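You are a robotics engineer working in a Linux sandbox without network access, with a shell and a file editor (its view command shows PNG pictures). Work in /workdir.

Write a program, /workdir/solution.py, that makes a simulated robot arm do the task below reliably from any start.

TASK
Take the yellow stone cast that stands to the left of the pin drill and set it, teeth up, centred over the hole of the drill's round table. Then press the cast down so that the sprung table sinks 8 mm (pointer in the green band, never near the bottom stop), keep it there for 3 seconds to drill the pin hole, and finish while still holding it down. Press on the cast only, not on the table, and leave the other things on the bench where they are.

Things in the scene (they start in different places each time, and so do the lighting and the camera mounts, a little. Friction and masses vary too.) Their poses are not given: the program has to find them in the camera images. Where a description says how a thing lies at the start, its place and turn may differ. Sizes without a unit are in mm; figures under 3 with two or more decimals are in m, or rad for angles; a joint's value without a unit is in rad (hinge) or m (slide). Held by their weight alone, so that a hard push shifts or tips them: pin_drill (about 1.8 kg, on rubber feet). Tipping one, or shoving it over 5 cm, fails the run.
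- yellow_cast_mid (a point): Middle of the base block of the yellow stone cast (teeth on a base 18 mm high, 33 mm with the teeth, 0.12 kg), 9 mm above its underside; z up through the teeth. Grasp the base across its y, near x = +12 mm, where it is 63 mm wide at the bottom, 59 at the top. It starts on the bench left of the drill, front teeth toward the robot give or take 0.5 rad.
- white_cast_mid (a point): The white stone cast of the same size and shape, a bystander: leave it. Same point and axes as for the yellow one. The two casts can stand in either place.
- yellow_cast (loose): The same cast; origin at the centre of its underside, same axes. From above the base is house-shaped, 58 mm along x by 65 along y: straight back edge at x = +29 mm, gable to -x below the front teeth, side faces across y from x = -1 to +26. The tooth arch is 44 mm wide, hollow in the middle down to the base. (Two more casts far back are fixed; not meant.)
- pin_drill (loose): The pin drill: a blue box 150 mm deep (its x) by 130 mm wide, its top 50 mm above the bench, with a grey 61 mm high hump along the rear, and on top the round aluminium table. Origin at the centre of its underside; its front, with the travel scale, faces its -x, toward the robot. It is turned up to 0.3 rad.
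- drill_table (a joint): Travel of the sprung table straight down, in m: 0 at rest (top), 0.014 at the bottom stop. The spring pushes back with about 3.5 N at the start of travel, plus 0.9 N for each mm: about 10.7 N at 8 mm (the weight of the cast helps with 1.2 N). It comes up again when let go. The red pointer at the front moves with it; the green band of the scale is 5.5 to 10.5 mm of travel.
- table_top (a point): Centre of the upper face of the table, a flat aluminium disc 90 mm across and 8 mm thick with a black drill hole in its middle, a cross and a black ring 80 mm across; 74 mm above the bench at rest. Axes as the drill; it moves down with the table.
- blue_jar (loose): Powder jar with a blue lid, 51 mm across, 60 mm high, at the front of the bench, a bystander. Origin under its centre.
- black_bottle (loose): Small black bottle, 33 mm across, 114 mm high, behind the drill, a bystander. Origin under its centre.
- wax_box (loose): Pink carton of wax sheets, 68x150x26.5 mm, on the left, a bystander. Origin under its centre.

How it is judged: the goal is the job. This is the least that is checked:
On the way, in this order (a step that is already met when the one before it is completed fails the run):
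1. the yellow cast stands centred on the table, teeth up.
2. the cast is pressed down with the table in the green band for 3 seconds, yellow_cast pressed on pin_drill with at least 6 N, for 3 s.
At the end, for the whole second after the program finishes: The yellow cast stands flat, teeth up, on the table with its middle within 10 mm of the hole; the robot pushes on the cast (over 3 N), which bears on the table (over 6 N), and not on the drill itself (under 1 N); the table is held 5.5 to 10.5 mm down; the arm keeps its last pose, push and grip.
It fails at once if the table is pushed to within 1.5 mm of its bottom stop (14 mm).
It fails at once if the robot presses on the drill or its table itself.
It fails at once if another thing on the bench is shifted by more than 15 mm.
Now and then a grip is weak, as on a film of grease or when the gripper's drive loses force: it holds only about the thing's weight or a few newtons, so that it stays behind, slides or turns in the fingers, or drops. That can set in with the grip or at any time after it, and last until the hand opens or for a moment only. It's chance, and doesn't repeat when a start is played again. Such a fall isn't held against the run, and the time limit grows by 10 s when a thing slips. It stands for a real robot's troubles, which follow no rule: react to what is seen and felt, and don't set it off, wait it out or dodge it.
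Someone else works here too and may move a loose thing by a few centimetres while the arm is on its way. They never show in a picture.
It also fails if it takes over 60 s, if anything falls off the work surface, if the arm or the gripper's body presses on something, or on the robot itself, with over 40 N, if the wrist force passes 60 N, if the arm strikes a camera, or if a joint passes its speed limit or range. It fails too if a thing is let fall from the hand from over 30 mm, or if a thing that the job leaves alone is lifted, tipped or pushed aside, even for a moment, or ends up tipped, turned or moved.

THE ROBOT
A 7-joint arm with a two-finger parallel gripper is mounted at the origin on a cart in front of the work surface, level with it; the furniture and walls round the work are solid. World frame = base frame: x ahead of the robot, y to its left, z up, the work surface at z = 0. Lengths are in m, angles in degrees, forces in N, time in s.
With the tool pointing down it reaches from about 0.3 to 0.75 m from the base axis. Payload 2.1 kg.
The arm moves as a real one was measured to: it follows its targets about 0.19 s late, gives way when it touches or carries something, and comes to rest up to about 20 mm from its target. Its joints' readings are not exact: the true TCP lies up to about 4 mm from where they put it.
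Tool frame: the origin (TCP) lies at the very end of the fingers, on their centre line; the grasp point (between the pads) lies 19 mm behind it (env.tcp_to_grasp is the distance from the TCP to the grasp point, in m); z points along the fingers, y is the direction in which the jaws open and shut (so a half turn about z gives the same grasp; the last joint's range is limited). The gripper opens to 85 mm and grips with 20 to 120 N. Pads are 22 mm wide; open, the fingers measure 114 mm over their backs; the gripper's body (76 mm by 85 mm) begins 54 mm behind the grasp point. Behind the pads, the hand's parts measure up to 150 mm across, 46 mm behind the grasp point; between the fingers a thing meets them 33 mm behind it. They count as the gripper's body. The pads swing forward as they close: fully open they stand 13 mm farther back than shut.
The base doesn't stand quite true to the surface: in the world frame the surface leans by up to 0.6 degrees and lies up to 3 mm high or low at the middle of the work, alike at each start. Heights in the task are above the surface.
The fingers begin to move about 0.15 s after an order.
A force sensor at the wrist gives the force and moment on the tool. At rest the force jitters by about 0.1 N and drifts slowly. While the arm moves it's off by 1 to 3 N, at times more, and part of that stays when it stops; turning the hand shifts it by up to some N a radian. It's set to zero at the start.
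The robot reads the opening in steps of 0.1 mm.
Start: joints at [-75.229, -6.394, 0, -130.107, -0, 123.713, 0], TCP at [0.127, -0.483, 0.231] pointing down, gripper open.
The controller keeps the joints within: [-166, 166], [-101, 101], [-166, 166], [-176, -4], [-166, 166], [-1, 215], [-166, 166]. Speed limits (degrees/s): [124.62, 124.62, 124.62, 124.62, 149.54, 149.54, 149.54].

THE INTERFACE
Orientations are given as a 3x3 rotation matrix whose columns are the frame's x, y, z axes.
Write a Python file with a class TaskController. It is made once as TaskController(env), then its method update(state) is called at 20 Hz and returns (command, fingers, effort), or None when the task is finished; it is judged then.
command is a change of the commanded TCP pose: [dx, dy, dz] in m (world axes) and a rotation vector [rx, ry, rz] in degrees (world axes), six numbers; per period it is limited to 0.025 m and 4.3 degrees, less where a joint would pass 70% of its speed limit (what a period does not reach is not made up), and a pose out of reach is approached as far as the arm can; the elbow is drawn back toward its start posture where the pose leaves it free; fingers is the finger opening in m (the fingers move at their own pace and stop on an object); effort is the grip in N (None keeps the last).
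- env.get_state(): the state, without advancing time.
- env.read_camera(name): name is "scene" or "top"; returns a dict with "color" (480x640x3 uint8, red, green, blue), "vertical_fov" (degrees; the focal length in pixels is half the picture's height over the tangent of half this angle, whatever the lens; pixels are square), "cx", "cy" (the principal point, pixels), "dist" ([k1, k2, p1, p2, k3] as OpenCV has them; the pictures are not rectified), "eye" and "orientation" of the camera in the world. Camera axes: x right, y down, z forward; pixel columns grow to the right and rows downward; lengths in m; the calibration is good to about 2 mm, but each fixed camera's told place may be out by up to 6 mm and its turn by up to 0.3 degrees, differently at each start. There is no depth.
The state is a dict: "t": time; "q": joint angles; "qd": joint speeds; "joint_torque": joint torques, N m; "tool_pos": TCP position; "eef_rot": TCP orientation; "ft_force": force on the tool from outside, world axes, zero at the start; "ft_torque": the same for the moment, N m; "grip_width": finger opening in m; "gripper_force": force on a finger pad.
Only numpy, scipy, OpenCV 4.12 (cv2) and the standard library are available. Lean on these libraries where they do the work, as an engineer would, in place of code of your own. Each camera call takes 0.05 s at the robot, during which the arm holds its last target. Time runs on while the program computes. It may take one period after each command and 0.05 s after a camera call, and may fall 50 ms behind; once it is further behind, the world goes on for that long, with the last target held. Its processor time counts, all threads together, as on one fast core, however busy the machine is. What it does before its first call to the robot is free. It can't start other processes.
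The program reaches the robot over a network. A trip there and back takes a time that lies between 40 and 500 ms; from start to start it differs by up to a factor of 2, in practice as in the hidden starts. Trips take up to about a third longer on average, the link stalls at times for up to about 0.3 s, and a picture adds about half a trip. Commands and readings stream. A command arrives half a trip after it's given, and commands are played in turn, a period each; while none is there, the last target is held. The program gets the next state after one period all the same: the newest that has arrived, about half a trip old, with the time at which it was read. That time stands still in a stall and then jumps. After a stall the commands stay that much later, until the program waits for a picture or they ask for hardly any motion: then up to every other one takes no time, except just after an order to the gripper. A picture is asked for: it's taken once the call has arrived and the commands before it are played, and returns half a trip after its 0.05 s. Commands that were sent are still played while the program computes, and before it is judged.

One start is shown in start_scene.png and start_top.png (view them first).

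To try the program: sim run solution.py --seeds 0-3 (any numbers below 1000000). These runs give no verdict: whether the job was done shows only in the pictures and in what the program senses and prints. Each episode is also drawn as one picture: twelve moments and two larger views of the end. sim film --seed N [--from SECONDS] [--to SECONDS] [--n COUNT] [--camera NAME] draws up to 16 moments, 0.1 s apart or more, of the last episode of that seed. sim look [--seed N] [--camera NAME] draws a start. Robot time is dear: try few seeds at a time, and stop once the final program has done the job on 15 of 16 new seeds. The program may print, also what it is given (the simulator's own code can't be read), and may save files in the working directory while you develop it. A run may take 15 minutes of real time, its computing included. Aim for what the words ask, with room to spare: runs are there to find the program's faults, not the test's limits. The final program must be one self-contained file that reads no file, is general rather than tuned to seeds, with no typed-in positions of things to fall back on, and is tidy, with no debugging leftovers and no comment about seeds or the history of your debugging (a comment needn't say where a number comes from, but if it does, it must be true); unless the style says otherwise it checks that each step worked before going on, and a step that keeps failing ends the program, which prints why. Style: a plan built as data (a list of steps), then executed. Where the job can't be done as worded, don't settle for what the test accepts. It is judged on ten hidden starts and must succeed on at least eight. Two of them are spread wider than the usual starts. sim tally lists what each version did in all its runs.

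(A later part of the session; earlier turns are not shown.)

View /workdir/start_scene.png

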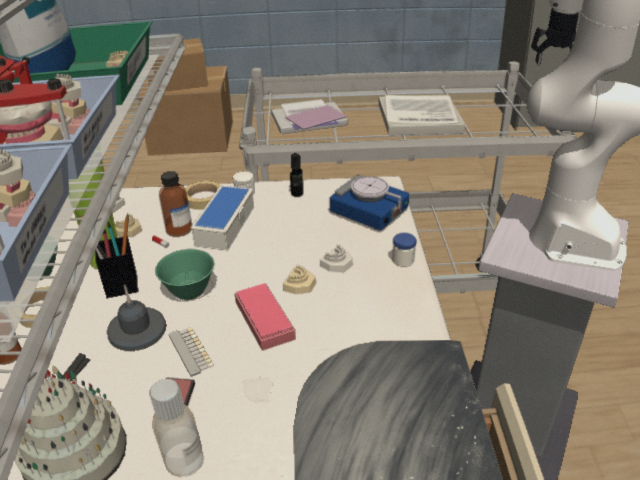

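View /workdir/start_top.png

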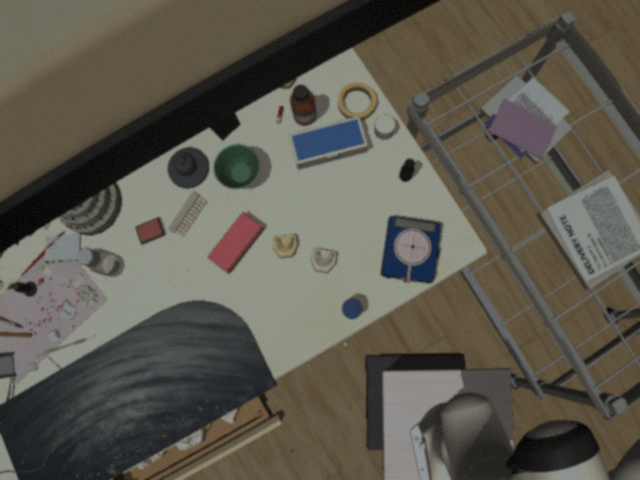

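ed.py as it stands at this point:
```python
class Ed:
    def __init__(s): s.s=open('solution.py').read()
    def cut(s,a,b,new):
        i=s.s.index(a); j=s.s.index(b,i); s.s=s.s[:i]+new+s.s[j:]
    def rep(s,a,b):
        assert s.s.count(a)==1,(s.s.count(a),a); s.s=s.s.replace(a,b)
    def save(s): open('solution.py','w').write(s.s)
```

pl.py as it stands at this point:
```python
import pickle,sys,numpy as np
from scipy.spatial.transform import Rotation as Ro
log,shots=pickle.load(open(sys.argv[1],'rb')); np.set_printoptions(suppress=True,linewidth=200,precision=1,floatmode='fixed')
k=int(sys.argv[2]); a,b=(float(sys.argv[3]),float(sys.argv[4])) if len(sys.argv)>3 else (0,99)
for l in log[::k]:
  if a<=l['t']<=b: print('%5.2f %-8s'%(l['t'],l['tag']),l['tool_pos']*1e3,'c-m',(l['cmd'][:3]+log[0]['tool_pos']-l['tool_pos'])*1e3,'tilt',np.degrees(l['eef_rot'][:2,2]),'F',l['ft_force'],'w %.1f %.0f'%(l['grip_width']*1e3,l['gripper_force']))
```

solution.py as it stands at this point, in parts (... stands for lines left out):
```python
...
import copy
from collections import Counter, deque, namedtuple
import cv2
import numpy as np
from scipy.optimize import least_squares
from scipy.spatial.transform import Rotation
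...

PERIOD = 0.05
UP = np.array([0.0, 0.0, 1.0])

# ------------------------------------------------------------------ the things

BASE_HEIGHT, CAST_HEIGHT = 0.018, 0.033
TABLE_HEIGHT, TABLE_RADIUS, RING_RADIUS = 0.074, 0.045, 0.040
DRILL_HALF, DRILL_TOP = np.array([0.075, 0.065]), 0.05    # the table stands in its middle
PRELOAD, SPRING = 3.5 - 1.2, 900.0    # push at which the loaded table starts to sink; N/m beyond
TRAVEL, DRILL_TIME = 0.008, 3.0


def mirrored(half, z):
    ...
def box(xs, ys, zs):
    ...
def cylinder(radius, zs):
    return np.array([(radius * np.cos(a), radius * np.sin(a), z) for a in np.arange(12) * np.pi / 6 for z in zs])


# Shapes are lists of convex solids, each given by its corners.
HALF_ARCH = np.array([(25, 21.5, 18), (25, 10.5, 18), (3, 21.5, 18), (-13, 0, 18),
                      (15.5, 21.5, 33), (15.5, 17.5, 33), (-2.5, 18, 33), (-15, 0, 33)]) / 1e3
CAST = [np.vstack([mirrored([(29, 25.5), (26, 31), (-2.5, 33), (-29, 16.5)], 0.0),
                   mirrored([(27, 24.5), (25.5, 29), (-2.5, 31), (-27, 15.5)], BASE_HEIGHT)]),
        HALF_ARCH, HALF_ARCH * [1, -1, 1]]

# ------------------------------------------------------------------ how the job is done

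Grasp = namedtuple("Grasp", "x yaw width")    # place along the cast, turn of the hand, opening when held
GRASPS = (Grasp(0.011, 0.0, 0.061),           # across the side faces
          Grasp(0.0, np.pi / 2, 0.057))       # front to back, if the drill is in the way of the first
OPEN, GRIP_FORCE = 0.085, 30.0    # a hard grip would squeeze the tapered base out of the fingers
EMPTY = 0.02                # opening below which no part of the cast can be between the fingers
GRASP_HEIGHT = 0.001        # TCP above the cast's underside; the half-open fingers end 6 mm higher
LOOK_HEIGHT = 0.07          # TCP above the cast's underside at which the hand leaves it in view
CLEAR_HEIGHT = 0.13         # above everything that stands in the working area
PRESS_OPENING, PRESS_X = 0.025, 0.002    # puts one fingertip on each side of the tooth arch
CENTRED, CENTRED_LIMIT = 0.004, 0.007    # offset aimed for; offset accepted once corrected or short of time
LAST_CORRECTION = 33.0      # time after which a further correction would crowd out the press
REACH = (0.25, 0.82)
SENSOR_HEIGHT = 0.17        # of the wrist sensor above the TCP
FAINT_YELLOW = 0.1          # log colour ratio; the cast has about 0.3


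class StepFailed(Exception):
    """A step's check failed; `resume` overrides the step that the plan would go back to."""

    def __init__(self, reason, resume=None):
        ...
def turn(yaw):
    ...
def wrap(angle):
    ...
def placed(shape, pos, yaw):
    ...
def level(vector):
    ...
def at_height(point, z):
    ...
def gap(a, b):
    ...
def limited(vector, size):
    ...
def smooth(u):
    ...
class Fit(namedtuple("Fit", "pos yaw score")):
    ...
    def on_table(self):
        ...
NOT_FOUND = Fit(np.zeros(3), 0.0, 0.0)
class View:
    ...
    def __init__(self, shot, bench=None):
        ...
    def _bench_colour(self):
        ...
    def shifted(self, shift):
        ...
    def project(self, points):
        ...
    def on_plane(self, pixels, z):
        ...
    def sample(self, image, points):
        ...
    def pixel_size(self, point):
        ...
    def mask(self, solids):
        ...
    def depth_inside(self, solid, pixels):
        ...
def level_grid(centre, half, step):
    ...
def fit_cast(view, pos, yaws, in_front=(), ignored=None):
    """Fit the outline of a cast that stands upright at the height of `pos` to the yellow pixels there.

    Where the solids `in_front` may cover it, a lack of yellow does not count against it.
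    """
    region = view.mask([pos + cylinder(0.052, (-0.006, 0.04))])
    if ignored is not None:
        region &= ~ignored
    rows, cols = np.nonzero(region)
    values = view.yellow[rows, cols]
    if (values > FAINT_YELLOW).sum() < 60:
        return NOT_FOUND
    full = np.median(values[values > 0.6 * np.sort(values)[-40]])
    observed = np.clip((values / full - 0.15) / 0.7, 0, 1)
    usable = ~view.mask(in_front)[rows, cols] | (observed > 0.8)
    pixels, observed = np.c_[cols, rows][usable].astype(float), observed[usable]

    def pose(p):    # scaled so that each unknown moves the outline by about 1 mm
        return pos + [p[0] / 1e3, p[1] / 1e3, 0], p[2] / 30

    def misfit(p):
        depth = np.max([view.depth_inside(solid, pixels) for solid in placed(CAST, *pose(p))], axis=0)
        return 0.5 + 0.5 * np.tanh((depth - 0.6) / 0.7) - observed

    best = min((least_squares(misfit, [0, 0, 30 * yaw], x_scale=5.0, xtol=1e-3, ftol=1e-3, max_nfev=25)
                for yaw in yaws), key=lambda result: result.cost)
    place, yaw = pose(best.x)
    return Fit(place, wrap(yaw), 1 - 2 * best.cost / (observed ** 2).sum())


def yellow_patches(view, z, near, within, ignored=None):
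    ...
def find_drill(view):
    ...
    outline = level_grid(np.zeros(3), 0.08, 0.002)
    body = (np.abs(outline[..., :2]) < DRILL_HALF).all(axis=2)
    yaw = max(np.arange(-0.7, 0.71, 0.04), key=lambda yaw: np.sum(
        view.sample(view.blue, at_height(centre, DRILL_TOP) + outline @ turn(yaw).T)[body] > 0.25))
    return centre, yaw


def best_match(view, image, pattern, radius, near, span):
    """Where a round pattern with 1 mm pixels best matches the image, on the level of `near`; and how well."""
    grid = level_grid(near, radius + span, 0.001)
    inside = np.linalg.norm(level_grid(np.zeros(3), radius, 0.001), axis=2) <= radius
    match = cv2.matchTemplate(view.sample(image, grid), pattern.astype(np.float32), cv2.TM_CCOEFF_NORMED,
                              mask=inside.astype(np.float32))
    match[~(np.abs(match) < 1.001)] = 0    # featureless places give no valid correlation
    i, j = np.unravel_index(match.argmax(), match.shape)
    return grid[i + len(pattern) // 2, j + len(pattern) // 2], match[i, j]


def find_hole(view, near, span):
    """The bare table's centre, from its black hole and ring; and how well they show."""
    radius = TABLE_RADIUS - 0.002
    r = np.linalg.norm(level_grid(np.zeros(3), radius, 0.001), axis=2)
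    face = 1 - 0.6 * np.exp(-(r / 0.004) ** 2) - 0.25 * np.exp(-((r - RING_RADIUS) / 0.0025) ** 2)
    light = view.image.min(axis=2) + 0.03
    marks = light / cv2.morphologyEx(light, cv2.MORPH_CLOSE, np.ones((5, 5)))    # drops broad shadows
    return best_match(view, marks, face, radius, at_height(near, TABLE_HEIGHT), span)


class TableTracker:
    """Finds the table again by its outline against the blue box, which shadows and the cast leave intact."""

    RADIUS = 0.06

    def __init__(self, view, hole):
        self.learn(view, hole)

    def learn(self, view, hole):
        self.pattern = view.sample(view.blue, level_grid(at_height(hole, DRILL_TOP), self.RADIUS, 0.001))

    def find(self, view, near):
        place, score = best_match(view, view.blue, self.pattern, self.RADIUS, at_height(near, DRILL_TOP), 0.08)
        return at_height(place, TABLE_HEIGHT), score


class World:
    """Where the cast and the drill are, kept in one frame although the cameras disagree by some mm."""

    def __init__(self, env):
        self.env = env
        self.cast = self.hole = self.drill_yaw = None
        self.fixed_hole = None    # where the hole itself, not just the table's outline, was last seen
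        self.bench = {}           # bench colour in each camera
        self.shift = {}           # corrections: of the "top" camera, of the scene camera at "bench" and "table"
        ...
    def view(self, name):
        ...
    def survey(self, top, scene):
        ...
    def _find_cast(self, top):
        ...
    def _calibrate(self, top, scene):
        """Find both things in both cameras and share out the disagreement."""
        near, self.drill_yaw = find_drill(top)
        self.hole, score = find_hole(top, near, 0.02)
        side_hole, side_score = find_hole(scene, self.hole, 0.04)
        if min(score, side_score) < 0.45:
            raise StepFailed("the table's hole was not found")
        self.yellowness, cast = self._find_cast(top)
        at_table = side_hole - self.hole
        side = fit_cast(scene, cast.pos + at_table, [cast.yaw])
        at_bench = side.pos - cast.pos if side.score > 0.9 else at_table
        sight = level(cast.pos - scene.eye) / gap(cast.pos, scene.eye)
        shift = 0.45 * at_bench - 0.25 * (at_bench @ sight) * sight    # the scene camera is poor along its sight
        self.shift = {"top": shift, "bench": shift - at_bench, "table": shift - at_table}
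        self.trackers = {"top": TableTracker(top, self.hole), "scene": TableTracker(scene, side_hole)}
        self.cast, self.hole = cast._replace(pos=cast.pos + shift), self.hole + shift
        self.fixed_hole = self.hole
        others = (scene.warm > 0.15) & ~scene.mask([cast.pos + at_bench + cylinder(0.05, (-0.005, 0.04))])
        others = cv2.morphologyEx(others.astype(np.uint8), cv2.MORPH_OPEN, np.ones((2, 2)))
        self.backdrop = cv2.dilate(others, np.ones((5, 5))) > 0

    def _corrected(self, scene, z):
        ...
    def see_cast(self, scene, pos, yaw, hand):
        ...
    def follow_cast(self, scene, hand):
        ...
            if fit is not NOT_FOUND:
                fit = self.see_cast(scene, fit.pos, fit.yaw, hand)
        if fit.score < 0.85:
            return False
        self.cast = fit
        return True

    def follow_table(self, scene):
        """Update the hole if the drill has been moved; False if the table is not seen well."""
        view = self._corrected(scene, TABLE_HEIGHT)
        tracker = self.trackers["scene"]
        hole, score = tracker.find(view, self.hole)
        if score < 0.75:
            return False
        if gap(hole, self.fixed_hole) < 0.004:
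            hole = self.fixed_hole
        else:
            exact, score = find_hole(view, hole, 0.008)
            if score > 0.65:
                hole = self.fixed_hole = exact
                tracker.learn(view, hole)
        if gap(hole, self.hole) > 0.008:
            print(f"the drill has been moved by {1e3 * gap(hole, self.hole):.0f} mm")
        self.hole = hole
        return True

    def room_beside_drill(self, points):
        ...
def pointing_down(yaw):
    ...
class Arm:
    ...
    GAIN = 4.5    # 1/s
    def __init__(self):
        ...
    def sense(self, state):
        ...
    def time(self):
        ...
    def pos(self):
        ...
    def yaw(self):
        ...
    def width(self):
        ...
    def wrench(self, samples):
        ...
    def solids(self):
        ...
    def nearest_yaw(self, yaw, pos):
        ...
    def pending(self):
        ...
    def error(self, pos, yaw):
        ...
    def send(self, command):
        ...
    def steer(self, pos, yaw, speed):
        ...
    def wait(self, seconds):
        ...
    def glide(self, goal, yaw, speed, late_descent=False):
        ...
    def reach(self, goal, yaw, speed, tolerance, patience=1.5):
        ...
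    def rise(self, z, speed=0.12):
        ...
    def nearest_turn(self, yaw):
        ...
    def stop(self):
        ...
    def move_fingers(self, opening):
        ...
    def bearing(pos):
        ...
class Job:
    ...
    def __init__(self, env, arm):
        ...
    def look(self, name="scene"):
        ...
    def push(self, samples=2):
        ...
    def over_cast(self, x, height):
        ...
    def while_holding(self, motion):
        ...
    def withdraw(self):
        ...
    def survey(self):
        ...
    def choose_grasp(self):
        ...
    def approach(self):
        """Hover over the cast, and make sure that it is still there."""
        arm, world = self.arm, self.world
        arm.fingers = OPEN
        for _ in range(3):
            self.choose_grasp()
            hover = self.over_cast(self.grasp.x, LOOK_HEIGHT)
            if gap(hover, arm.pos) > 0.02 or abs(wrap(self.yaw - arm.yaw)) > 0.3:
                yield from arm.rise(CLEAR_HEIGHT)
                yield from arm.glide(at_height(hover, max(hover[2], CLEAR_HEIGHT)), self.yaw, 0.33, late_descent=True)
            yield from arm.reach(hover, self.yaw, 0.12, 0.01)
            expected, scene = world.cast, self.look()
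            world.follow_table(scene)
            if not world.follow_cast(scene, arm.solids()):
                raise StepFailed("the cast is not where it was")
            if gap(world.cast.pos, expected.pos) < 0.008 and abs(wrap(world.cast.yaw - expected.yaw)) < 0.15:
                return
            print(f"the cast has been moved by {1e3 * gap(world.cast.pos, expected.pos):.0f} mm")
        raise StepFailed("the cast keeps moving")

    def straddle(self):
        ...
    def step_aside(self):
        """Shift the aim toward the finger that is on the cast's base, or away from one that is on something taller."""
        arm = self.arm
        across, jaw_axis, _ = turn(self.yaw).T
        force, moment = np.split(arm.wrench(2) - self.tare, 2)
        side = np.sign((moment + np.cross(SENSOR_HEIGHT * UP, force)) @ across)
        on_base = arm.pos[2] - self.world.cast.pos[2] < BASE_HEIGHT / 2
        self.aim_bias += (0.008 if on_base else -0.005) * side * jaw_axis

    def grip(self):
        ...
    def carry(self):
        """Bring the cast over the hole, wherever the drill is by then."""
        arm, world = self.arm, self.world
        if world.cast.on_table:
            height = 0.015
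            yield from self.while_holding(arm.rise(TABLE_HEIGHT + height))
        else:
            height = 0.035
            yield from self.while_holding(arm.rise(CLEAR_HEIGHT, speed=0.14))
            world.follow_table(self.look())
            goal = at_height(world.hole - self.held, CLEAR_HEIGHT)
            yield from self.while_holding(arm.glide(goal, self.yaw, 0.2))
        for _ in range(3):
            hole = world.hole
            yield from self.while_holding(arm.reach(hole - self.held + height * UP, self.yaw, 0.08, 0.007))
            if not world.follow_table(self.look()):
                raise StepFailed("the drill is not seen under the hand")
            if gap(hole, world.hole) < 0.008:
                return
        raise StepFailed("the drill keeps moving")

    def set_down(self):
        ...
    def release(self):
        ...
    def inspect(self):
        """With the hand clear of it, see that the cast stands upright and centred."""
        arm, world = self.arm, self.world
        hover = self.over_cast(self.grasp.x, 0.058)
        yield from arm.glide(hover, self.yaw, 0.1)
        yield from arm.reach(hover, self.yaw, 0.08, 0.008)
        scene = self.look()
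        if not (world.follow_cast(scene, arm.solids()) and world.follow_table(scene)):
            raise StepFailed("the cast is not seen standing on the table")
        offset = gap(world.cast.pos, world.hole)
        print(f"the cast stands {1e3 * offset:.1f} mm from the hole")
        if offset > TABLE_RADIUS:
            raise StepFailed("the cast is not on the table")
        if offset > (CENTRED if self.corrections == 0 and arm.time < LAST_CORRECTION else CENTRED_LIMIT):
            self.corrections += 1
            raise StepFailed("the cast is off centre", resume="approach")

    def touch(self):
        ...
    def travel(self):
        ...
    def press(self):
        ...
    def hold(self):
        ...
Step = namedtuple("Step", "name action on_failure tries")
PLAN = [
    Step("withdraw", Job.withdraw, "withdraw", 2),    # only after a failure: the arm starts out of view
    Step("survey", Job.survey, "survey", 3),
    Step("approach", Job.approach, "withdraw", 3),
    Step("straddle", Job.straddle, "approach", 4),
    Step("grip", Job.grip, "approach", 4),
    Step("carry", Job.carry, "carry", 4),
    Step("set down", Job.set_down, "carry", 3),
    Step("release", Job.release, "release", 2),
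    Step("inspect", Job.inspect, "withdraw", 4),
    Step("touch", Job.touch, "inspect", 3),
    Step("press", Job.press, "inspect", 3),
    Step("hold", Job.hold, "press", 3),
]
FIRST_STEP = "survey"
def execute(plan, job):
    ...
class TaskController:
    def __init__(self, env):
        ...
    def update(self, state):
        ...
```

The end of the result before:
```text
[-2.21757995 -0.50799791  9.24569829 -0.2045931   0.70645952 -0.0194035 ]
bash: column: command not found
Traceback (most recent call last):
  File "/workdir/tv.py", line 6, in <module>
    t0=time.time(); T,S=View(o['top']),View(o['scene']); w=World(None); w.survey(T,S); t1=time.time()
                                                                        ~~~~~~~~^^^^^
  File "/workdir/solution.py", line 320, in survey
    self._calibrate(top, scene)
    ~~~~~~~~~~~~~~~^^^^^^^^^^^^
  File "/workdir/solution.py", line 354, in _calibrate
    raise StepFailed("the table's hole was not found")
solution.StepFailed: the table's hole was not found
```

```bash
cd /workdir; python3 - <<'E'
import pickle,numpy as np,glob,cv2
for f in glob.glob('data/r_*'):
    log,_=pickle.load(open(f,'rb')); W=np.array([np.r_[l['ft_force'],l['ft_torque']] for l in log if l['tag']=='hold']); W=W-W.mean(0)
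    t=[np.r_[l['ft_force'],l['ft_torque']] for l in log if l['tag']=='touch']; b=np.mean([np.r_[l['ft_force'],l['ft_torque']] for l in log[-20:]],0)-np.mean(t[-25:-6],0); print(np.round(b,2))
from solution import *
L=pickle.load(open('looks.pkl','rb')); R=[];tiles=[]
radius=.043;r = np.linalg.norm(level_grid(np.zeros(3), radius, 0.001), axis=2)
face = 1 - 0.6 * np.exp(-(r / 0.004) ** 2) - 0.25 * np.exp(-((r - RING_RADIUS) / 0.0025) ** 2)
for s,o in sorted(L.items()):
    T,S=View(o['top']),View(o['scene']); n=at_height(find_drill(T)[0],.074); row=[]
    for V in (T,S):
        h,sc=best_match(V,V.image.min(2),face,radius,n,.04); h2,s2=find_hole(V,n,.04); row+=[sc,s2,gap(h,h2)*1e3]
        light=V.image.min(2)+.03; m=light/cv2.morphologyEx(light,cv2.MORPH_CLOSE,np.ones((5,5)))
        if len(tiles)<12: tiles.append(V.sample(m,level_grid(h,.06,.0005)))
    R.append(row)
print(np.round(np.percentile(R,[0,10,50,90,100],axis=0),2))
cv2.imwrite('z.png',np.vstack([np.hstack(tiles[0::2]),np.hstack(tiles[1::2])])*255)
E
```

View /workdir/z.png

```text
[-2.55 -0.47  9.22 -0.21  0.73 -0.02]
[-2.24 -0.52  9.33 -0.21  0.71 -0.02]
[-2.44 -0.13  8.48 -0.08  0.64 -0.03]
[-2.36  1.02  8.99  0.17  0.86 -0.03]
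[[ 0.8   0.24 12.08  0.78  0.31  0.  ]
 [ 0.85  0.26 12.69  0.82  0.38  0.  ]
 [ 0.86  0.29 15.13  0.84  0.53  1.  ]
 [ 0.87  0.35 17.24  0.86  0.64 38.43]
 [ 0.88  0.38 20.88  0.88  0.68 43.86]]
[ WARN:0@5.758] global loadsave.cpp:1063 imwrite_ Unsupported depth image for selected encoder is fallbacked to CV_8U.
```

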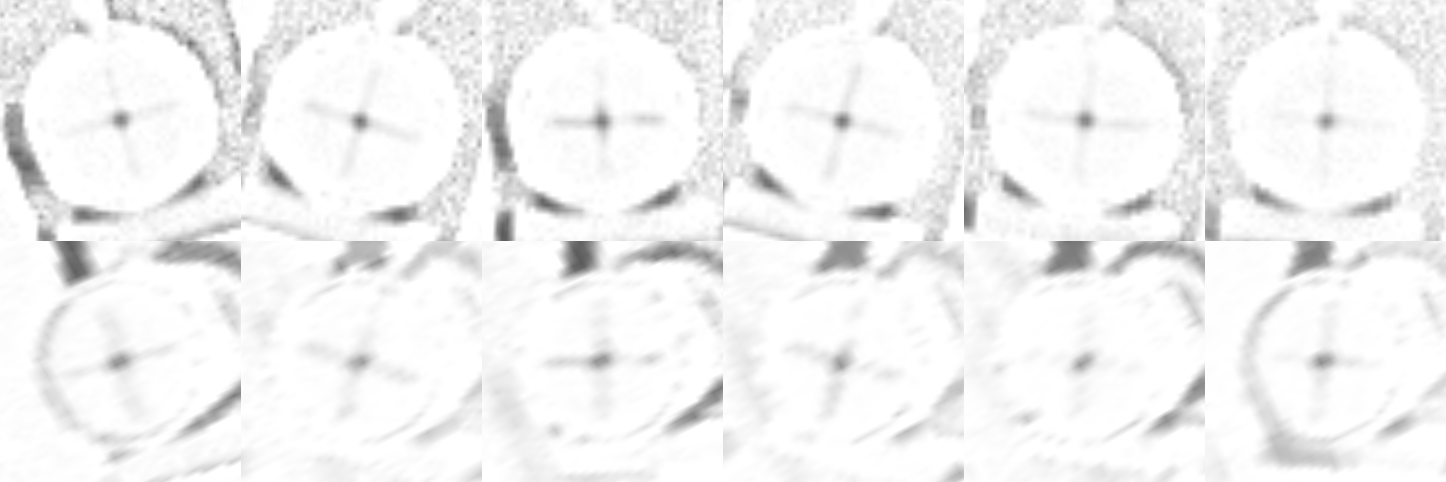

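```bash
cd /workdir; python3 - <<'E'
from ed import Ed
e=Ed()
e.cut('def find_hole','class TableTracker','''def find_hole(view, near, span):
    """The bare table's hole, a lone dark dot on a plain face; and how well it shows."""
    radius = 0.026
    r = np.linalg.norm(level_grid(np.zeros(3), radius, 0.001), axis=2)
    light = view.image.mean(axis=2) + 0.03
    marks = light / cv2.morphologyEx(light, cv2.MORPH_CLOSE, np.ones((5, 5)))    # drops broad shadows
    return best_match(view, marks, -np.exp(-(r / 0.004) ** 2), radius, at_height(near, TABLE_HEIGHT), span)


''')
e.rep('TABLE_HEIGHT, TABLE_RADIUS, RING_RADIUS = 0.074, 0.045, 0.040','TABLE_HEIGHT, TABLE_RADIUS = 0.074, 0.045')
e.rep('SENSOR_HEIGHT = 0.17        # of the wrist sensor above the TCP','MOMENT_HEIGHT = 0.3         # the wrist moment is taken about a point roughly this far above the TCP')
e.rep('SENSOR_HEIGHT','MOMENT_HEIGHT')
e.save()
import pickle,numpy as np,glob,cv2
from solution import *
L=pickle.load(open('looks.pkl','rb')); R=[];tiles=[]
radius=.043;r = np.linalg.norm(level_grid(np.zeros(3), radius, 0.001), axis=2)
face = 1 - 0.6 * np.exp(-(r / 0.004) ** 2) - 0.25 * np.exp(-((r - .04) / 0.0025) ** 2)
for s,o in sorted(L.items()):
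    T,S=View(o['top']),View(o['scene']); n=at_height(find_drill(T)[0],.074); row=[]
    for V,sp in ((T,.02),(S,.04)):
        h,sc=best_match(V,V.image.min(2),face,radius,n,.04); h2,s2=find_hole(V,n,sp); row+=[s2,gap(h,h2)*1e3]
        row+=[max(find_hole(V,h+np.array(d)*.025,.015)[1] for d in [(1,0,0),(-1,0,0),(0,1,0),(0,-1,0),(1,1,0),(1,-1,0),(-1,1,0),(-1,-1,0)])]
    R.append(row)
print(np.round(np.percentile(R,[0,10,50,90,100],axis=0),2))
for f in glob.glob('data/r_*'):
    _,sh=pickle.load(open(f,'rb')); S=View(sh[1][2]); h,_=find_hole(S,find_drill(View(sh[0][2]))[0],.04)
    print([(t,round(float(find_hole(View(o,S.bench),h,.008)[1]),2)) for t,k,o,_ in sh[1:]])
E
```

```text
[[0.84 0.   0.39 0.77 0.   0.36]
 [0.91 0.   0.5  0.82 0.   0.42]
 [0.93 0.   0.62 0.87 0.   0.5 ]
 [0.95 1.   0.69 0.91 1.37 0.62]
 [0.97 1.   0.75 0.92 1.41 0.73]]
[('survey', 0.89), ('approach', 0.89), ('approach', 0.9), ('grip', -0.03), ('carry', 0.2), ('inspect', -0.07), ('end', 0.2)]
[('survey', 0.87), ('approach', 0.87), ('grip', 0.87), ('carry', -0.06), ('inspect', 0.46), ('end', 0.44)]
[('survey', 0.82), ('approach', 0.86), ('grip', 0.27), ('carry', 0.22), ('inspect', 0.01), ('approach', -0.01), ('grip', -0.05), ('carry', 0.17), ('inspect', 0.02), ('end', -0.06)]
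[('survey', 0.8), ('approach', 0.8), ('approach', 0.81), ('grip', 0.8), ('carry', 0.05), ('inspect', 0.42), ('end', 0.29)]
```

```bash
cd /workdir; python3 - <<'E'
from ed import Ed
e=Ed()
e.cut('def best_match','class TableTracker','''def match_map(view, image, pattern, near, span):
    """Correlation of a round pattern with 1 mm pixels with the image, over level_grid(near, span)."""
    half = len(pattern) // 2
    inside = np.linalg.norm(level_grid(np.zeros(3), half, 1), axis=2) <= half
    seen = view.sample(image, level_grid(near, half * 0.001 + span, 0.001))
    match = cv2.matchTemplate(seen, pattern.astype(np.float32), cv2.TM_CCOEFF_NORMED, mask=inside.astype(np.float32))
    return np.where(np.abs(match) < 1.001, match, 0)    # featureless places give no valid correlation


def peak(match, near, span):
    """Place on the table's level and score of the best match."""
    place = level_grid(near, span, 0.001)[np.unravel_index(match.argmax(), match.shape)]
    return at_height(place, TABLE_HEIGHT), match.max()


def find_hole(view, near, span):
    """The bare table's hole, by its whole marked face and by the dot alone, which a shadow leaves intact."""
    r = np.linalg.norm(level_grid(np.zeros(3), TABLE_RADIUS - 0.002, 0.001), axis=2)
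    dot, ring = np.exp(-(r / 0.004) ** 2), np.exp(-((r - RING_RADIUS) / 0.0025) ** 2)
    light = view.image.min(axis=2) + 0.03
    marks = light / cv2.morphologyEx(light, cv2.MORPH_CLOSE, np.ones((5, 5)))
    near = at_height(near, TABLE_HEIGHT)
    by_face = match_map(view, light, -0.6 * dot - 0.25 * ring, near, span)
    by_dot = match_map(view, marks, -dot[17:-17, 17:-17], near, span)
    return peak((by_face + by_dot) / 2, near, span)


''')
e.cut('        place, score = best_match(view, view.blue','\n\nclass World','''        return peak(match_map(view, view.blue, self.pattern, at_height(near, DRILL_TOP), self.SPAN), near, self.SPAN)
''')
e.rep('    RADIUS = 0.06\n','    RADIUS, SPAN = 0.06, 0.08\n')
e.rep('TABLE_HEIGHT, TABLE_RADIUS = 0.074, 0.045','TABLE_HEIGHT, TABLE_RADIUS, RING_RADIUS = 0.074, 0.045, 0.040')
e.rep('if score > 0.65:','if score > 0.6:')
e.rep('min(score, side_score) < 0.45','min(score, side_score) < 0.4')
e.save()
import pickle,numpy as np,glob,cv2
from solution import *
L=pickle.load(open('looks.pkl','rb')); R=[]
for s,o in sorted(L.items()):
    T,S=View(o['top']),View(o['scene']); n=at_height(find_drill(T)[0],.074); row=[]
    for V,sp in ((T,.02),(S,.04)):
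        h,s2=find_hole(V,n,sp); row+=[s2]
        row+=[max(find_hole(V,h+np.array(d)*.025,.015)[1] for d in [(1,0,0),(-1,0,0),(0,1,0),(0,-1,0),(1,1,0),(1,-1,0),(-1,1,0),(-1,-1,0)])]
    R.append(row)
print(np.round(np.percentile(R,[0,10,50,90,100],axis=0),2))
for f in glob.glob('data/r_*'):
    _,sh=pickle.load(open(f,'rb')); S=View(sh[1][2]); h,_=find_hole(S,find_drill(View(sh[0][2]))[0],.04); tr=TableTracker(S,h)
    print([(t,round(float(find_hole(View(o,S.bench),h,.008)[1]),2),round(float(tr.find(View(o,S.bench),h)[1]),2),round(1e3*float(gap(tr.find(View(o,S.bench),h)[0],h)))) for t,k,o,_ in sh[1:]])
E
OMP_NUM_THREADS=1 python3 tv.py | grep -o 'moved [0-9.]* [A-Za-z]*' | sort | uniq -c | tr '\n' ';'; cat solution.py tail.py > dev.py; for s in 5 8 12 20; do sim run dev.py --seeds $s; done
```

```text
[[0.84 0.25 0.79 0.26]
 [0.88 0.26 0.82 0.28]
 [0.89 0.28 0.85 0.32]
 [0.91 0.31 0.88 0.38]
 [0.92 0.33 0.9  0.43]]
[('survey', 0.87, 1.0, 0), ('approach', 0.86, 0.86, 2), ('approach', 0.87, 0.92, 2), ('grip', 0.03, 0.87, 21), ('carry', 0.16, 1.0, 0), ('inspect', 0.05, 1.0, 0), ('end', 0.14, 0.97, 5)]
[('survey', 0.84, 1.0, 0), ('approach', 0.84, 1.0, 0), ('grip', 0.76, 1.0, 0), ('carry', 0.02, 1.0, 0), ('inspect', 0.08, 1.0, 0), ('end', 0.14, 0.97, 4)]
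[('survey', 0.82, 1.0, 0), ('approach', 0.84, 1.0, 0), ('grip', 0.27, 0.96, 1), ('carry', 0.14, 0.99, 0), ('inspect', -0.07, 0.98, 1), ('approach', -0.07, 0.98, 1), ('grip', -0.06, 0.98, 0), ('carry', 0.12, 0.99, 1), ('inspect', -0.03, 0.98, 1), ('end', -0.1, 0.95, 4)]
[('survey', 0.82, 1.0, 0), ('approach', 0.82, 1.0, 0), ('approach', 0.82, 1.0, 0), ('grip', 0.82, 1.0, 0), ('carry', 0.09, 1.0, 0), ('inspect', 0.26, 1.0, 0), ('end', 0.04, 0.95, 5)]
     41 moved 0.0 True;      1 moved 0.1 True;seed 5: ran (33.43 s, 0.27 s of it while the program computed)
  peaks (forces smoothed over 0.04 s; joint_speed as a share of its limit): {'wrist_N': 9.19, 'joint_speed': 0.3}
  printed:
    cast at [444. 234.   0.] mm, turned -41 deg; hole at [589. 120.  74.] mm
      # lag 0.32 {'top': [3.1, 0.2], 'bench': [-5.0, 2.5], 'table': [-7.9, 2.2]}
      # grip tcp [454.2 226.4   1.6] w 60.4 held [-10.7   8.1  -1.6] bias [0.4 0.5 0. ] push 5.8 score 0.92
      # set down tcp [599.6 112.5  75.7] w 60.4 held [-10.7   8.1  -1.6] bias [0.4 0.5 0. ] push 2.1 score 0.92
    the cast stands 4.9 mm from the hole
    14.7 s, inspect: the cast is off centre
      # grip tcp [596.9 119.3  76.1] w 60.6 held [-8.5  8.7 -2.1] bias [-0.9 -1.2  0. ] push 2.6 score 1.00
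      # set down tcp [594.2 109.8  77. ] w 60.6 held [-8.5  8.7 -2.1] bias [-0.9 -1.2  0. ] push 2.1 score 1.00
    the cast stands 2.7 mm from the hole
      # touch tcp [588.  115.8 104.5] w 25.1 held [-8.5  8.7 -2.1] bias [-0.9 -1.2  0. ] push 2.6 score 0.96
    held at 7.9 mm with 9.2 N
    done after 31.9 s
      # data/r_23348_26536.pkl [('survey', 0.0), ('approach', 0.6), ('straddle', 4.3), ('grip', 6.1), ('carry', 6.9), ('set down', 11.0), ('release', 13.1), ('inspect', 13.6), ('approach', 14.7), ('straddle', 15.4), ('grip', 17.6), ('carry', 18.4), ('set down', 19.7), ('release', 21.4), ('inspect', 21.9), ('touch', 23.0), ('press', 26.5), ('hold', 28.3)]
seed 5 drawn, picture: /workdir/pics/film_8_5.png
1 run
seed 8: ran (35.25 s, 0.19 s of it while the program computed)
  peaks (forces smoothed over 0.04 s; joint_speed as a share of its limit): {'wrist_N': 9.52, 'joint_speed': 0.36}; upsets: ['yellow_cast was moved 16 mm at 3.6 s']
  printed:
    cast at [479. 409.   0.] mm, turned 3 deg; hole at [537. 271.  74.] mm
      # lag 0.32 {'top': [2.8, -0.0], 'bench': [-5.6, 3.6], 'table': [-6.2, 5.0]}
    the cast has been moved by 16 mm
      # grip tcp [499.7 424.1   2.2] w 60.4 held [-13.2  -3.4  -2.2] bias [-0.1  1.7  0. ] push 1.9 score 0.95
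      # set down tcp [551.4 274.6  76.2] w 60.4 held [-13.2  -3.4  -2.2] bias [-0.1  1.7  0. ] push 2.0 score 0.95
    the cast stands 4.1 mm from the hole
    16.6 s, inspect: the cast is off centre
      # grip tcp [551.  276.3  73.5] w 61.4 held [-11.9  -1.8   0.5] bias [-0.1  1.4  0. ] push 2.4 score 1.00
      # set down tcp [546.7 271.7  74.1] w 61.4 held [-11.9  -1.8   0.5] bias [-0.1  1.4  0. ] push 1.7 score 1.00
    the cast stands 0.8 mm from the hole
      # touch tcp [536.  271.2 104.9] w 24.9 held [-11.9  -1.8   0.5] bias [-0.1  1.4  0. ] push 2.5 score 0.99
    held at 7.7 mm with 9.1 N
    done after 33.7 s
      # data/r_23233_27182.pkl [('survey', 0.0), ('approach', 0.4), ('straddle', 6.0), ('grip', 8.4), ('carry', 9.2), ('set down', 13.1), ('release', 15.0), ('inspect', 15.5), ('approach', 16.6), ('straddle', 17.1), ('grip', 19.2), ('carry', 20.0), ('set down', 21.7), ('release', 23.6), ('inspect', 24.0), ('touch', 25.1), ('press', 28.3), ('hold', 30.1)]
seed 8 drawn, picture: /workdir/pics/film_9_8.png
1 run
seed 12: ran (25.35 s, 0.23 s of it while the program computed)
  peaks (forces smoothed over 0.04 s; joint_speed as a share of its limit): {'wrist_N': 9.91, 'joint_speed': 0.35}
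  printed:
    cast at [479. 428.   0.] mm, turned -35 deg; hole at [450. 135.  74.] mm
      # lag 0.33 {'top': [-1.2, -2.3], 'bench': [-0.6, 6.1], 'table': [-2.2, 6.7]}
      # grip tcp [487.2 422.6   1.7] w 61.0 held [-8.7  5.9 -1.7] bias [0.3 0.4 0. ] push 5.3 score 1.00
      # set down tcp [460.9 129.3  76. ] w 61.0 held [-8.7  5.9 -1.7] bias [0.3 0.4 0. ] push 2.1 score 1.00
    the cast stands 1.4 mm from the hole
      # touch tcp [452.9 134.7 104.7] w 25.1 held [-8.7  5.9 -1.7] bias [0.3 0.4 0. ] push 2.4 score 0.99
    held at 7.9 mm with 9.2 N
    done after 23.8 s
      # data/r_23808_25761.pkl [('survey', 0.0), ('approach', 0.4), ('straddle', 4.9), ('grip', 6.7), ('carry', 7.5), ('set down', 11.6), ('release', 13.6), ('inspect', 14.1), ('touch', 15.4), ('press', 18.6), ('hold', 20.1)]
seed 12 drawn, picture: /workdir/pics/film_10_12.png
1 run
seed 20: ran (34.7 s, 0.27 s of it while the program computed)
  peaks (forces smoothed over 0.04 s; joint_speed as a share of its limit): {'wrist_N': 9.84, 'joint_speed': 0.38}; upsets: ['yellow_cast was moved 26 mm at 2.8 s']
  printed:
    cast at [315. 307.   0.] mm, turned 22 deg; hole at [500. 176.  74.] mm
      # lag 0.32 {'top': [-0.1, -0.6], 'bench': [-0.3, 1.9], 'table': [-1.1, 5.4]}
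    the cast has been moved by 26 mm
      # grip tcp [307.1 328.2   2.4] w 60.8 held [-10.6 -12.   -2.4] bias [-2.8  7.3  0. ] push 4.6 score 0.96
      # set down tcp [510.9 188.9  76.3] w 60.7 held [-10.6 -12.   -2.4] bias [-2.8  7.3  0. ] push 3.4 score 0.96
    the cast stands 5.8 mm from the hole
    16.3 s, inspect: the cast is off centre
      # grip tcp [507.8 191.8  75.9] w 61.0 held [-10.5  -6.   -1.9] bias [-1.6  3.   0. ] push 2.5 score 0.99
      # set down tcp [506.6 180.8  78.8] w 59.3 held [-10.5  -6.   -1.9] bias [-1.6  3.   0. ] push 5.6 score 0.99
    the cast stands 2.2 mm from the hole
      # touch tcp [498.2 179.1 104.7] w 24.9 held [-10.5  -6.   -1.9] bias [-1.6  3.   0. ] push 2.5 score 0.99
    held at 8.0 mm with 9.3 N
    done after 33.2 s
      # data/r_26350_27201.pkl [('survey', 0.0), ('approach', 0.4), ('straddle', 7.0), ('grip', 9.0), ('carry', 9.8), ('set down', 12.9), ('release', 14.7), ('inspect', 15.2), ('approach', 16.3), ('straddle', 17.1), ('grip', 19.3), ('carry', 20.1), ('set down', 21.4), ('release', 22.9), ('inspect', 23.3), ('touch', 24.7), ('press', 28.0), ('hold', 29.6)]
seed 20 drawn, picture: /workdir/pics/film_11_20.png
1 run
```

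```bash
cd /workdir; python3 pl.py data/r_26350_27201.pkl 1 22.5 23.4; cat > tv3.py <<'E'
import pickle,sys,numpy as np,cv2
from solution import *
t=[]
for f in sys.argv[1:]:
    log,sh=pickle.load(open(f,'rb')); w=World(None); S=View(sh[1][2]); w.survey(View(sh[0][2]),S); arm=Arm()
    for tag,k,o,st in sh[2:]:
        V=View(o,S.bench); arm.sense(st)
        if tag=='approach': w.follow_cast(V,arm.solids()); a=w.cast
        if tag=='grip':
            c=w.see_cast(V,w.cast.pos,w.cast.yaw,arm.solids()); print(f,np.round((c.pos-a.pos)@turn(a.yaw)*1e3,1),np.round((c.pos-arm.pos)@turn(a.yaw)*1e3,1),round(a.score,3),round(c.score,3)); U=V.shifted(w.shift['bench'])
            u,v=np.round(U.project(c.pos+[0,0,.012])).astype(int); r=[]
            for im in (o['color'],np.dstack([np.clip(V.yellow*600,0,255).astype(np.uint8)]*3)):
                z=cv2.resize(im[v-26:v+27,u-26:u+27],None,fx=6,fy=6,interpolation=cv2.INTER_CUBIC)
                for p in placed(CAST,c.pos,c.yaw): cv2.polylines(z,[cv2.convexHull(((U.project(p)-[u-26,v-26]+.5)*6).astype(np.int32))],1,(255,0,0),1)
                r.append(z)
            t.append(np.vstack(r)); break
cv2.imwrite('z.png',np.hstack(t)[...,::-1])
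E
python3 tv3.py data/r_23348_26536.pkl data/r_23233_27182.pkl data/r_26350_27201.pkl data/r_25895_26522.pkl data/r_23808_25761.pkl data/r_25678_26701.pkl
```

View /workdir/z.png

```text
22.50 set down [506.3 180.8  81.7] c-m [18.6 59.7 -7.0] tilt [-0.7 -0.3] F [-0.0 -0.7 -0.8] w 61.0 32
22.55 set down [505.9 180.6  80.9] c-m [19.5 60.1 -6.7] tilt [-0.7 -0.3] F [-0.2 -0.5 -0.5] w 61.0 32
22.59 set down [505.6 180.5  80.3] c-m [20.3 60.4 -6.7] tilt [-0.8 -0.4] F [ 0.1 -0.4 -0.3] w 61.0 32
22.65 set down [505.3 180.4  79.5] c-m [21.2 60.7 -6.6] tilt [-0.9 -0.4] F [-0.2 -0.3 -1.2] w 61.0 32
22.69 set down [505.1 180.3  79.1] c-m [21.9 61.0 -6.7] tilt [-0.9 -0.4] F [-0.4 -0.6 -1.4] w 61.0 32
22.74 set down [505.0 180.3  78.6] c-m [22.5 61.2 -6.8] tilt [-0.9 -0.4] F [-0.5 -0.8 -1.4] w 61.0 32
22.77 set down [505.1 180.4  78.3] c-m [22.9 61.4 -7.1] tilt [-0.9 -0.4] F [-0.2 -1.1 -1.0] w 61.0 32
22.84 set down [506.2 180.6  78.6] c-m [21.9 61.1 -3.9] tilt [-0.7 -0.3] F [-1.7 -1.0  5.1] w 59.3 32
22.89 release  [506.6 180.8  78.8] c-m [21.4 60.9 -4.0] tilt [-0.6 -0.3] F [-1.6 -1.4  4.4] w 59.3 32
22.94 release  [507.0 180.9  78.9] c-m [21.1 60.8 -4.1] tilt [-0.6 -0.3] F [-1.7 -0.9  4.2] w 59.3 32
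23.00 release  [507.5 181.1  79.1] c-m [20.5 60.6 -4.3] tilt [-0.5 -0.2] F [-1.8 -1.0  4.3] w 59.3 32
23.04 release  [507.8 181.3  79.2] c-m [20.2 60.5 -4.4] tilt [-0.4 -0.2] F [-1.3 -0.7  4.1] w 59.3 32
23.09 release  [508.0 181.3  79.3] c-m [20.0 60.4 -4.5] tilt [-0.3 -0.2] F [-1.4 -1.2  3.8] w 59.3 32
23.15 release  [508.1 181.4  79.3] c-m [19.9 60.3 -4.5] tilt [-0.3 -0.2] F [-1.3 -1.1  3.7] w 59.9 18
23.18 release  [508.2 181.4  79.3] c-m [19.8 60.3 -4.5] tilt [-0.3 -0.2] F [-0.3 -0.7 -0.3] w 64.0 0
23.25 release  [508.4 181.5  79.3] c-m [19.6 60.2 -4.6] tilt [-0.3 -0.2] F [-0.2 -0.8  0.1] w 73.3 0
23.29 release  [508.5 181.5  79.4] c-m [19.5 60.2 -4.6] tilt [-0.3 -0.1] F [-0.2 -0.8 -0.1] w 78.8 0
23.33 inspect  [508.6 181.6  79.4] c-m [19.3 60.1 -3.4] tilt [-0.2 -0.1] F [-0.4 -0.6 -0.0] w 84.0 0
23.38 inspect  [508.6 181.6  79.4] c-m [19.1 60.0 -0.0] tilt [-0.2 -0.1] F [-0.4 -0.8 -0.1] w 84.9 0
data/r_23348_26536.pkl [-0.2 -0.3  0. ] [-13.4  -0.8  -1.6] 0.884 0.925
data/r_23233_27182.pkl [-0.9 -1.3  0. ] [-13.3  -2.6  -2.2] 0.921 0.952
data/r_26350_27201.pkl [-0.2 -6.2  0. ] [-14.3  -7.3  -2.4] 0.977 0.965
data/r_25895_26522.pkl [-0.4  1.   0. ] [-12.5  -0.5  -2.3] 0.903 0.951
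data/r_23808_25761.pkl [ 0.  -0.1  0. ] [-10.5  -0.2  -1.7] 0.997 0.996
data/r_25678_26701.pkl [1.1 8.  0. ] [-10.6   7.7  -2.2] 0.994 0.987
```

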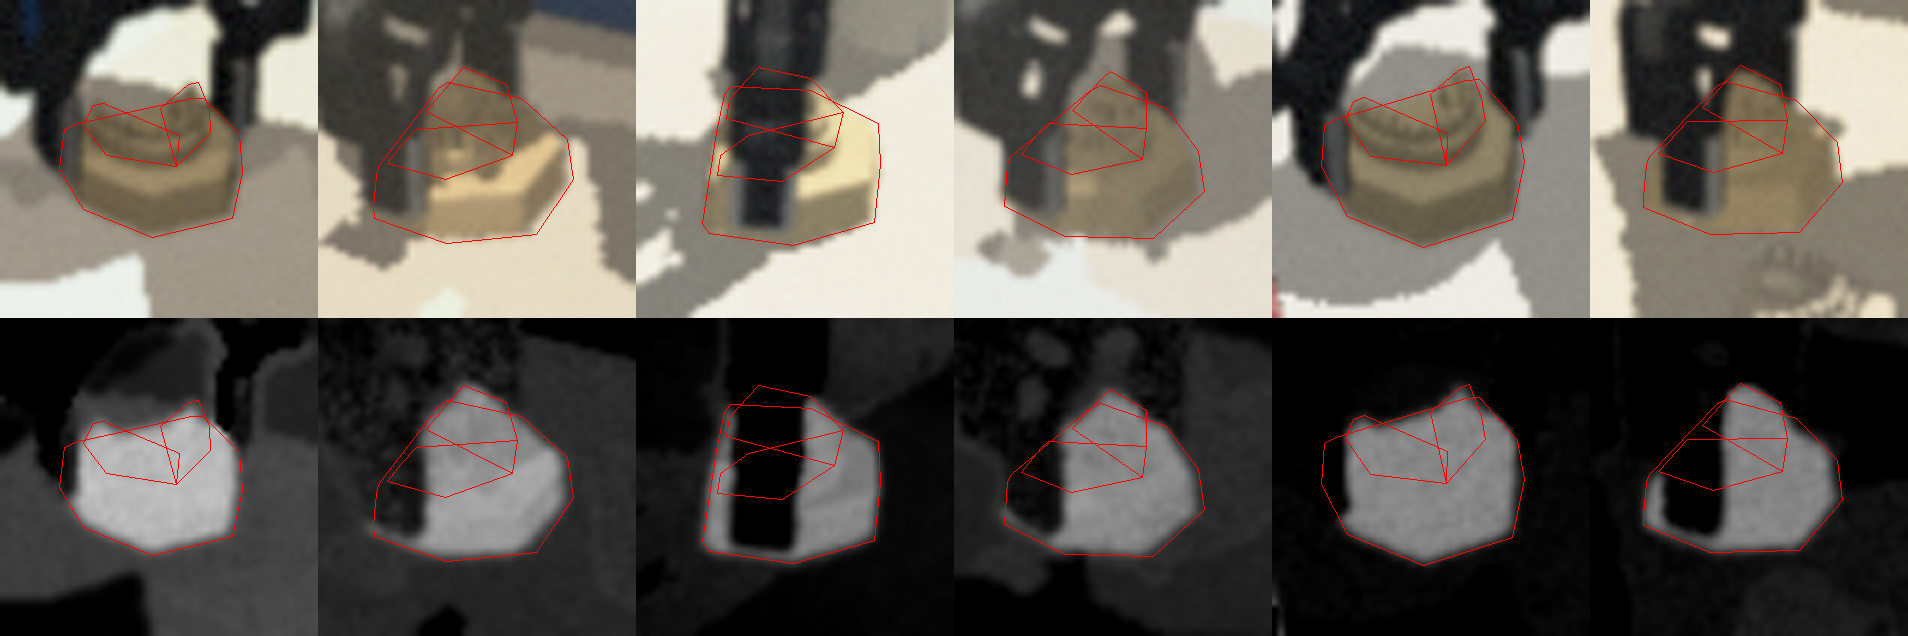

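```bash
cd /workdir; python3 - <<'E'
from ed import Ed
e=Ed()
e.rep('''    observed = np.clip((values / full - 0.15) / 0.7, 0, 1)
''','''    ground = max(np.percentile(np.r_[values[values < 0.55 * full], 0], 75), 0)    # shadows can be tinted
    observed = np.clip(((values - ground) / (full - ground) - 0.12) / 0.73, 0, 1)
''')
e.rep('0.085, 30.0 ','0.085, 25.0 ')
e.rep('''    def follow_table(self, scene):''','''    def follow_table(self, scene, hand=()):''')
e.rep('''        hole, score = tracker.find(view, self.hole)
        if score < 0.75:''','''        hole, score = tracker.find(view, self.hole)
        if score < 0.75 or tracker.hidden(view, self.hole, hand) > 0.05:''')
e.rep('''self.SPAN), near, self.SPAN)
''','''self.SPAN), near, self.SPAN)

    def hidden(self, view, hole, solids):
        """Share of the blue round the table that the solids may cover."""
        covered = view.sample(view.mask(solids).astype(np.float32), self._grid(hole))
        return np.average(covered, weights=self.pattern)

    def _grid(self, hole):
        return level_grid(at_height(hole, DRILL_TOP), self.RADIUS, 0.001)
''')
e.rep('view.sample(view.blue, level_grid(at_height(hole, DRILL_TOP), self.RADIUS, 0.001))','view.sample(view.blue, self._grid(hole))')
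e.rep('            world.follow_table(scene)\n','            world.follow_table(scene, arm.solids())\n')
e.rep('            world.follow_table(self.look())\n','            world.follow_table(self.look(), arm.solids())\n')
e.save()
E
cat > tv4.py <<'E'
import pickle,sys,numpy as np,cv2,glob,os
from solution import *
np.set_printoptions(suppress=True,precision=1,linewidth=200)
for f in sys.argv[1:] or sorted(glob.glob('data/r_*'),key=os.path.getmtime):
    log,sh=pickle.load(open(f,'rb')); w=World(None); S=View(sh[1][2]); w.survey(View(sh[0][2]),S); arm=Arm(); s=f[7:12]
    for tag,k,o,st in sh[2:]:
        V=View(o,S.bench); arm.sense(st)
        if tag=='approach': w.follow_cast(V,arm.solids()); s+=' a%.2f'%w.cast.score
        if tag=='grip': c=w.see_cast(V,w.cast.pos,w.cast.yaw,arm.solids()); held=c.pos-arm.pos; sc=c.score
        if tag=='carry': c2=w.see_cast(V,arm.pos+held,c.yaw,arm.solids()); h2=c2.pos-arm.pos
        if tag=='inspect':
            p=[l for l in log if l['tag']=='release' and l['t']<st['t']][-6]['tool_pos']; w.cast=w.cast._replace(pos=at_height(p+held,.074)); w.follow_cast(V,arm.solids()); h=w.cast.pos-p
            print(s,'grip',(held-h)[:2]*1e3,'%.2f'%sc,'hover',(h2-h)[:2]*1e3,'%.2f'%c2.score,'track',(p+held-w.hole)[:2]*1e3,'final',(w.cast.pos-w.hole)[:2]*1e3,'%.2f'%w.cast.score); s='     '; rest=w.cast
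        if tag=='touch': pass
        if tag=='end':
            dxy=level(arm.pos-[l for l in log if l['tag']=='press'][0]['tool_pos']); zs=np.arange(.060,.075,.0005); sight=level(rest.pos-V.eye); sight/=np.linalg.norm(sight)
            e=[(w.see_cast(V,at_height(rest.pos,z),rest.yaw,arm.solids()).pos-rest.pos)@sight for z in zs]; print('      camera depth %.1f'%(74-1e3*zs[np.argmin(np.abs(e))]))
E
OMP_NUM_THREADS=1 python3 tv4.py; OMP_NUM_THREADS=1 python3 tv.py | grep -o '[0-9.]* [0-9.]* hole' | sort | uniq -c
```

```text
25678 a0.99 grip [-0.1 -2.5] 0.99 hover [-0.4  2.2] 1.00 track [-2.8 -1.8] final [-2.6  0.8] 1.00
      camera depth 7.5
25839 a0.99 a0.99 grip [-0.9  0.1] 1.00 hover [-0.9  4.6] 1.00 track [-3.   0.3] final [-2.1  0.2] 0.99
      camera depth 8.0
24315 a0.99 a0.99 grip [-0.2  0.2] 1.00 hover [-2.1  4.9] 1.00 track [-3.5  0.6] final [-3.4  0.4] 1.00
      camera depth 7.5
25895 a1.00 grip [ 0.4 -4.2] 1.00 hover [-1.6 -0.8] 0.99 track [-0.3  0.3] final [-0.8  4.5] 1.00
      a1.00 grip [-1.4  2.3] 1.00 hover [-1.9  4.1] 0.99 track [-3.4 -1. ] final [-2.  -3.3] 1.00
      camera depth 7.5
23348 a0.99 grip [ 1.6 -3. ] 0.99 hover [ 0.1 -0.5] 0.99 track [ 1.3 -0.5] final [-0.3  2.5] 1.00
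      a1.00 grip [-0.5  1.1] 1.00 hover [-2.1  4.4] 0.99 track [-0.4 -3.3] final [ 0.1 -4.4] 1.00
      camera depth 7.5
23233 a0.99 a0.99 grip [-0. -2.] 0.99 hover [-3.2  0.7] 0.98 track [3.3 0.6] final [3.3 2.6] 0.99
      a0.99 grip [-0.7 -0.8] 1.00 hover [-1.2  2.2] 0.99 track [-1.3 -1.1] final [-0.6 -0.3] 0.99
      camera depth 7.5
23808 a1.00 grip [ 1.6 -0.4] 1.00 hover [-2.1  0.2] 1.00 track [2.5 0.5] final [1.  0.9] 0.99
      camera depth 8.0
26350 a0.99 a0.99 grip [ 1.5 -5.2] 0.97 hover [ 1.3 -3.6] 1.00 track [0.6 0.6] final [-0.9  5.8] 0.99
      a0.99 grip [-0.4 -0.6] 0.99 hover [-1.   3.6] 0.99 track [-2.5 -1.3] final [-2.1 -0.7] 0.99
      camera depth 8.0
      1 0.97 1.00 hole
      1 0.98 0.99 hole
      1 0.99 0.98 hole
      6 0.99 0.99 hole
      9 0.99 1.00 hole
     14 1.00 0.99 hole
     10 1.00 1.00 hole
```

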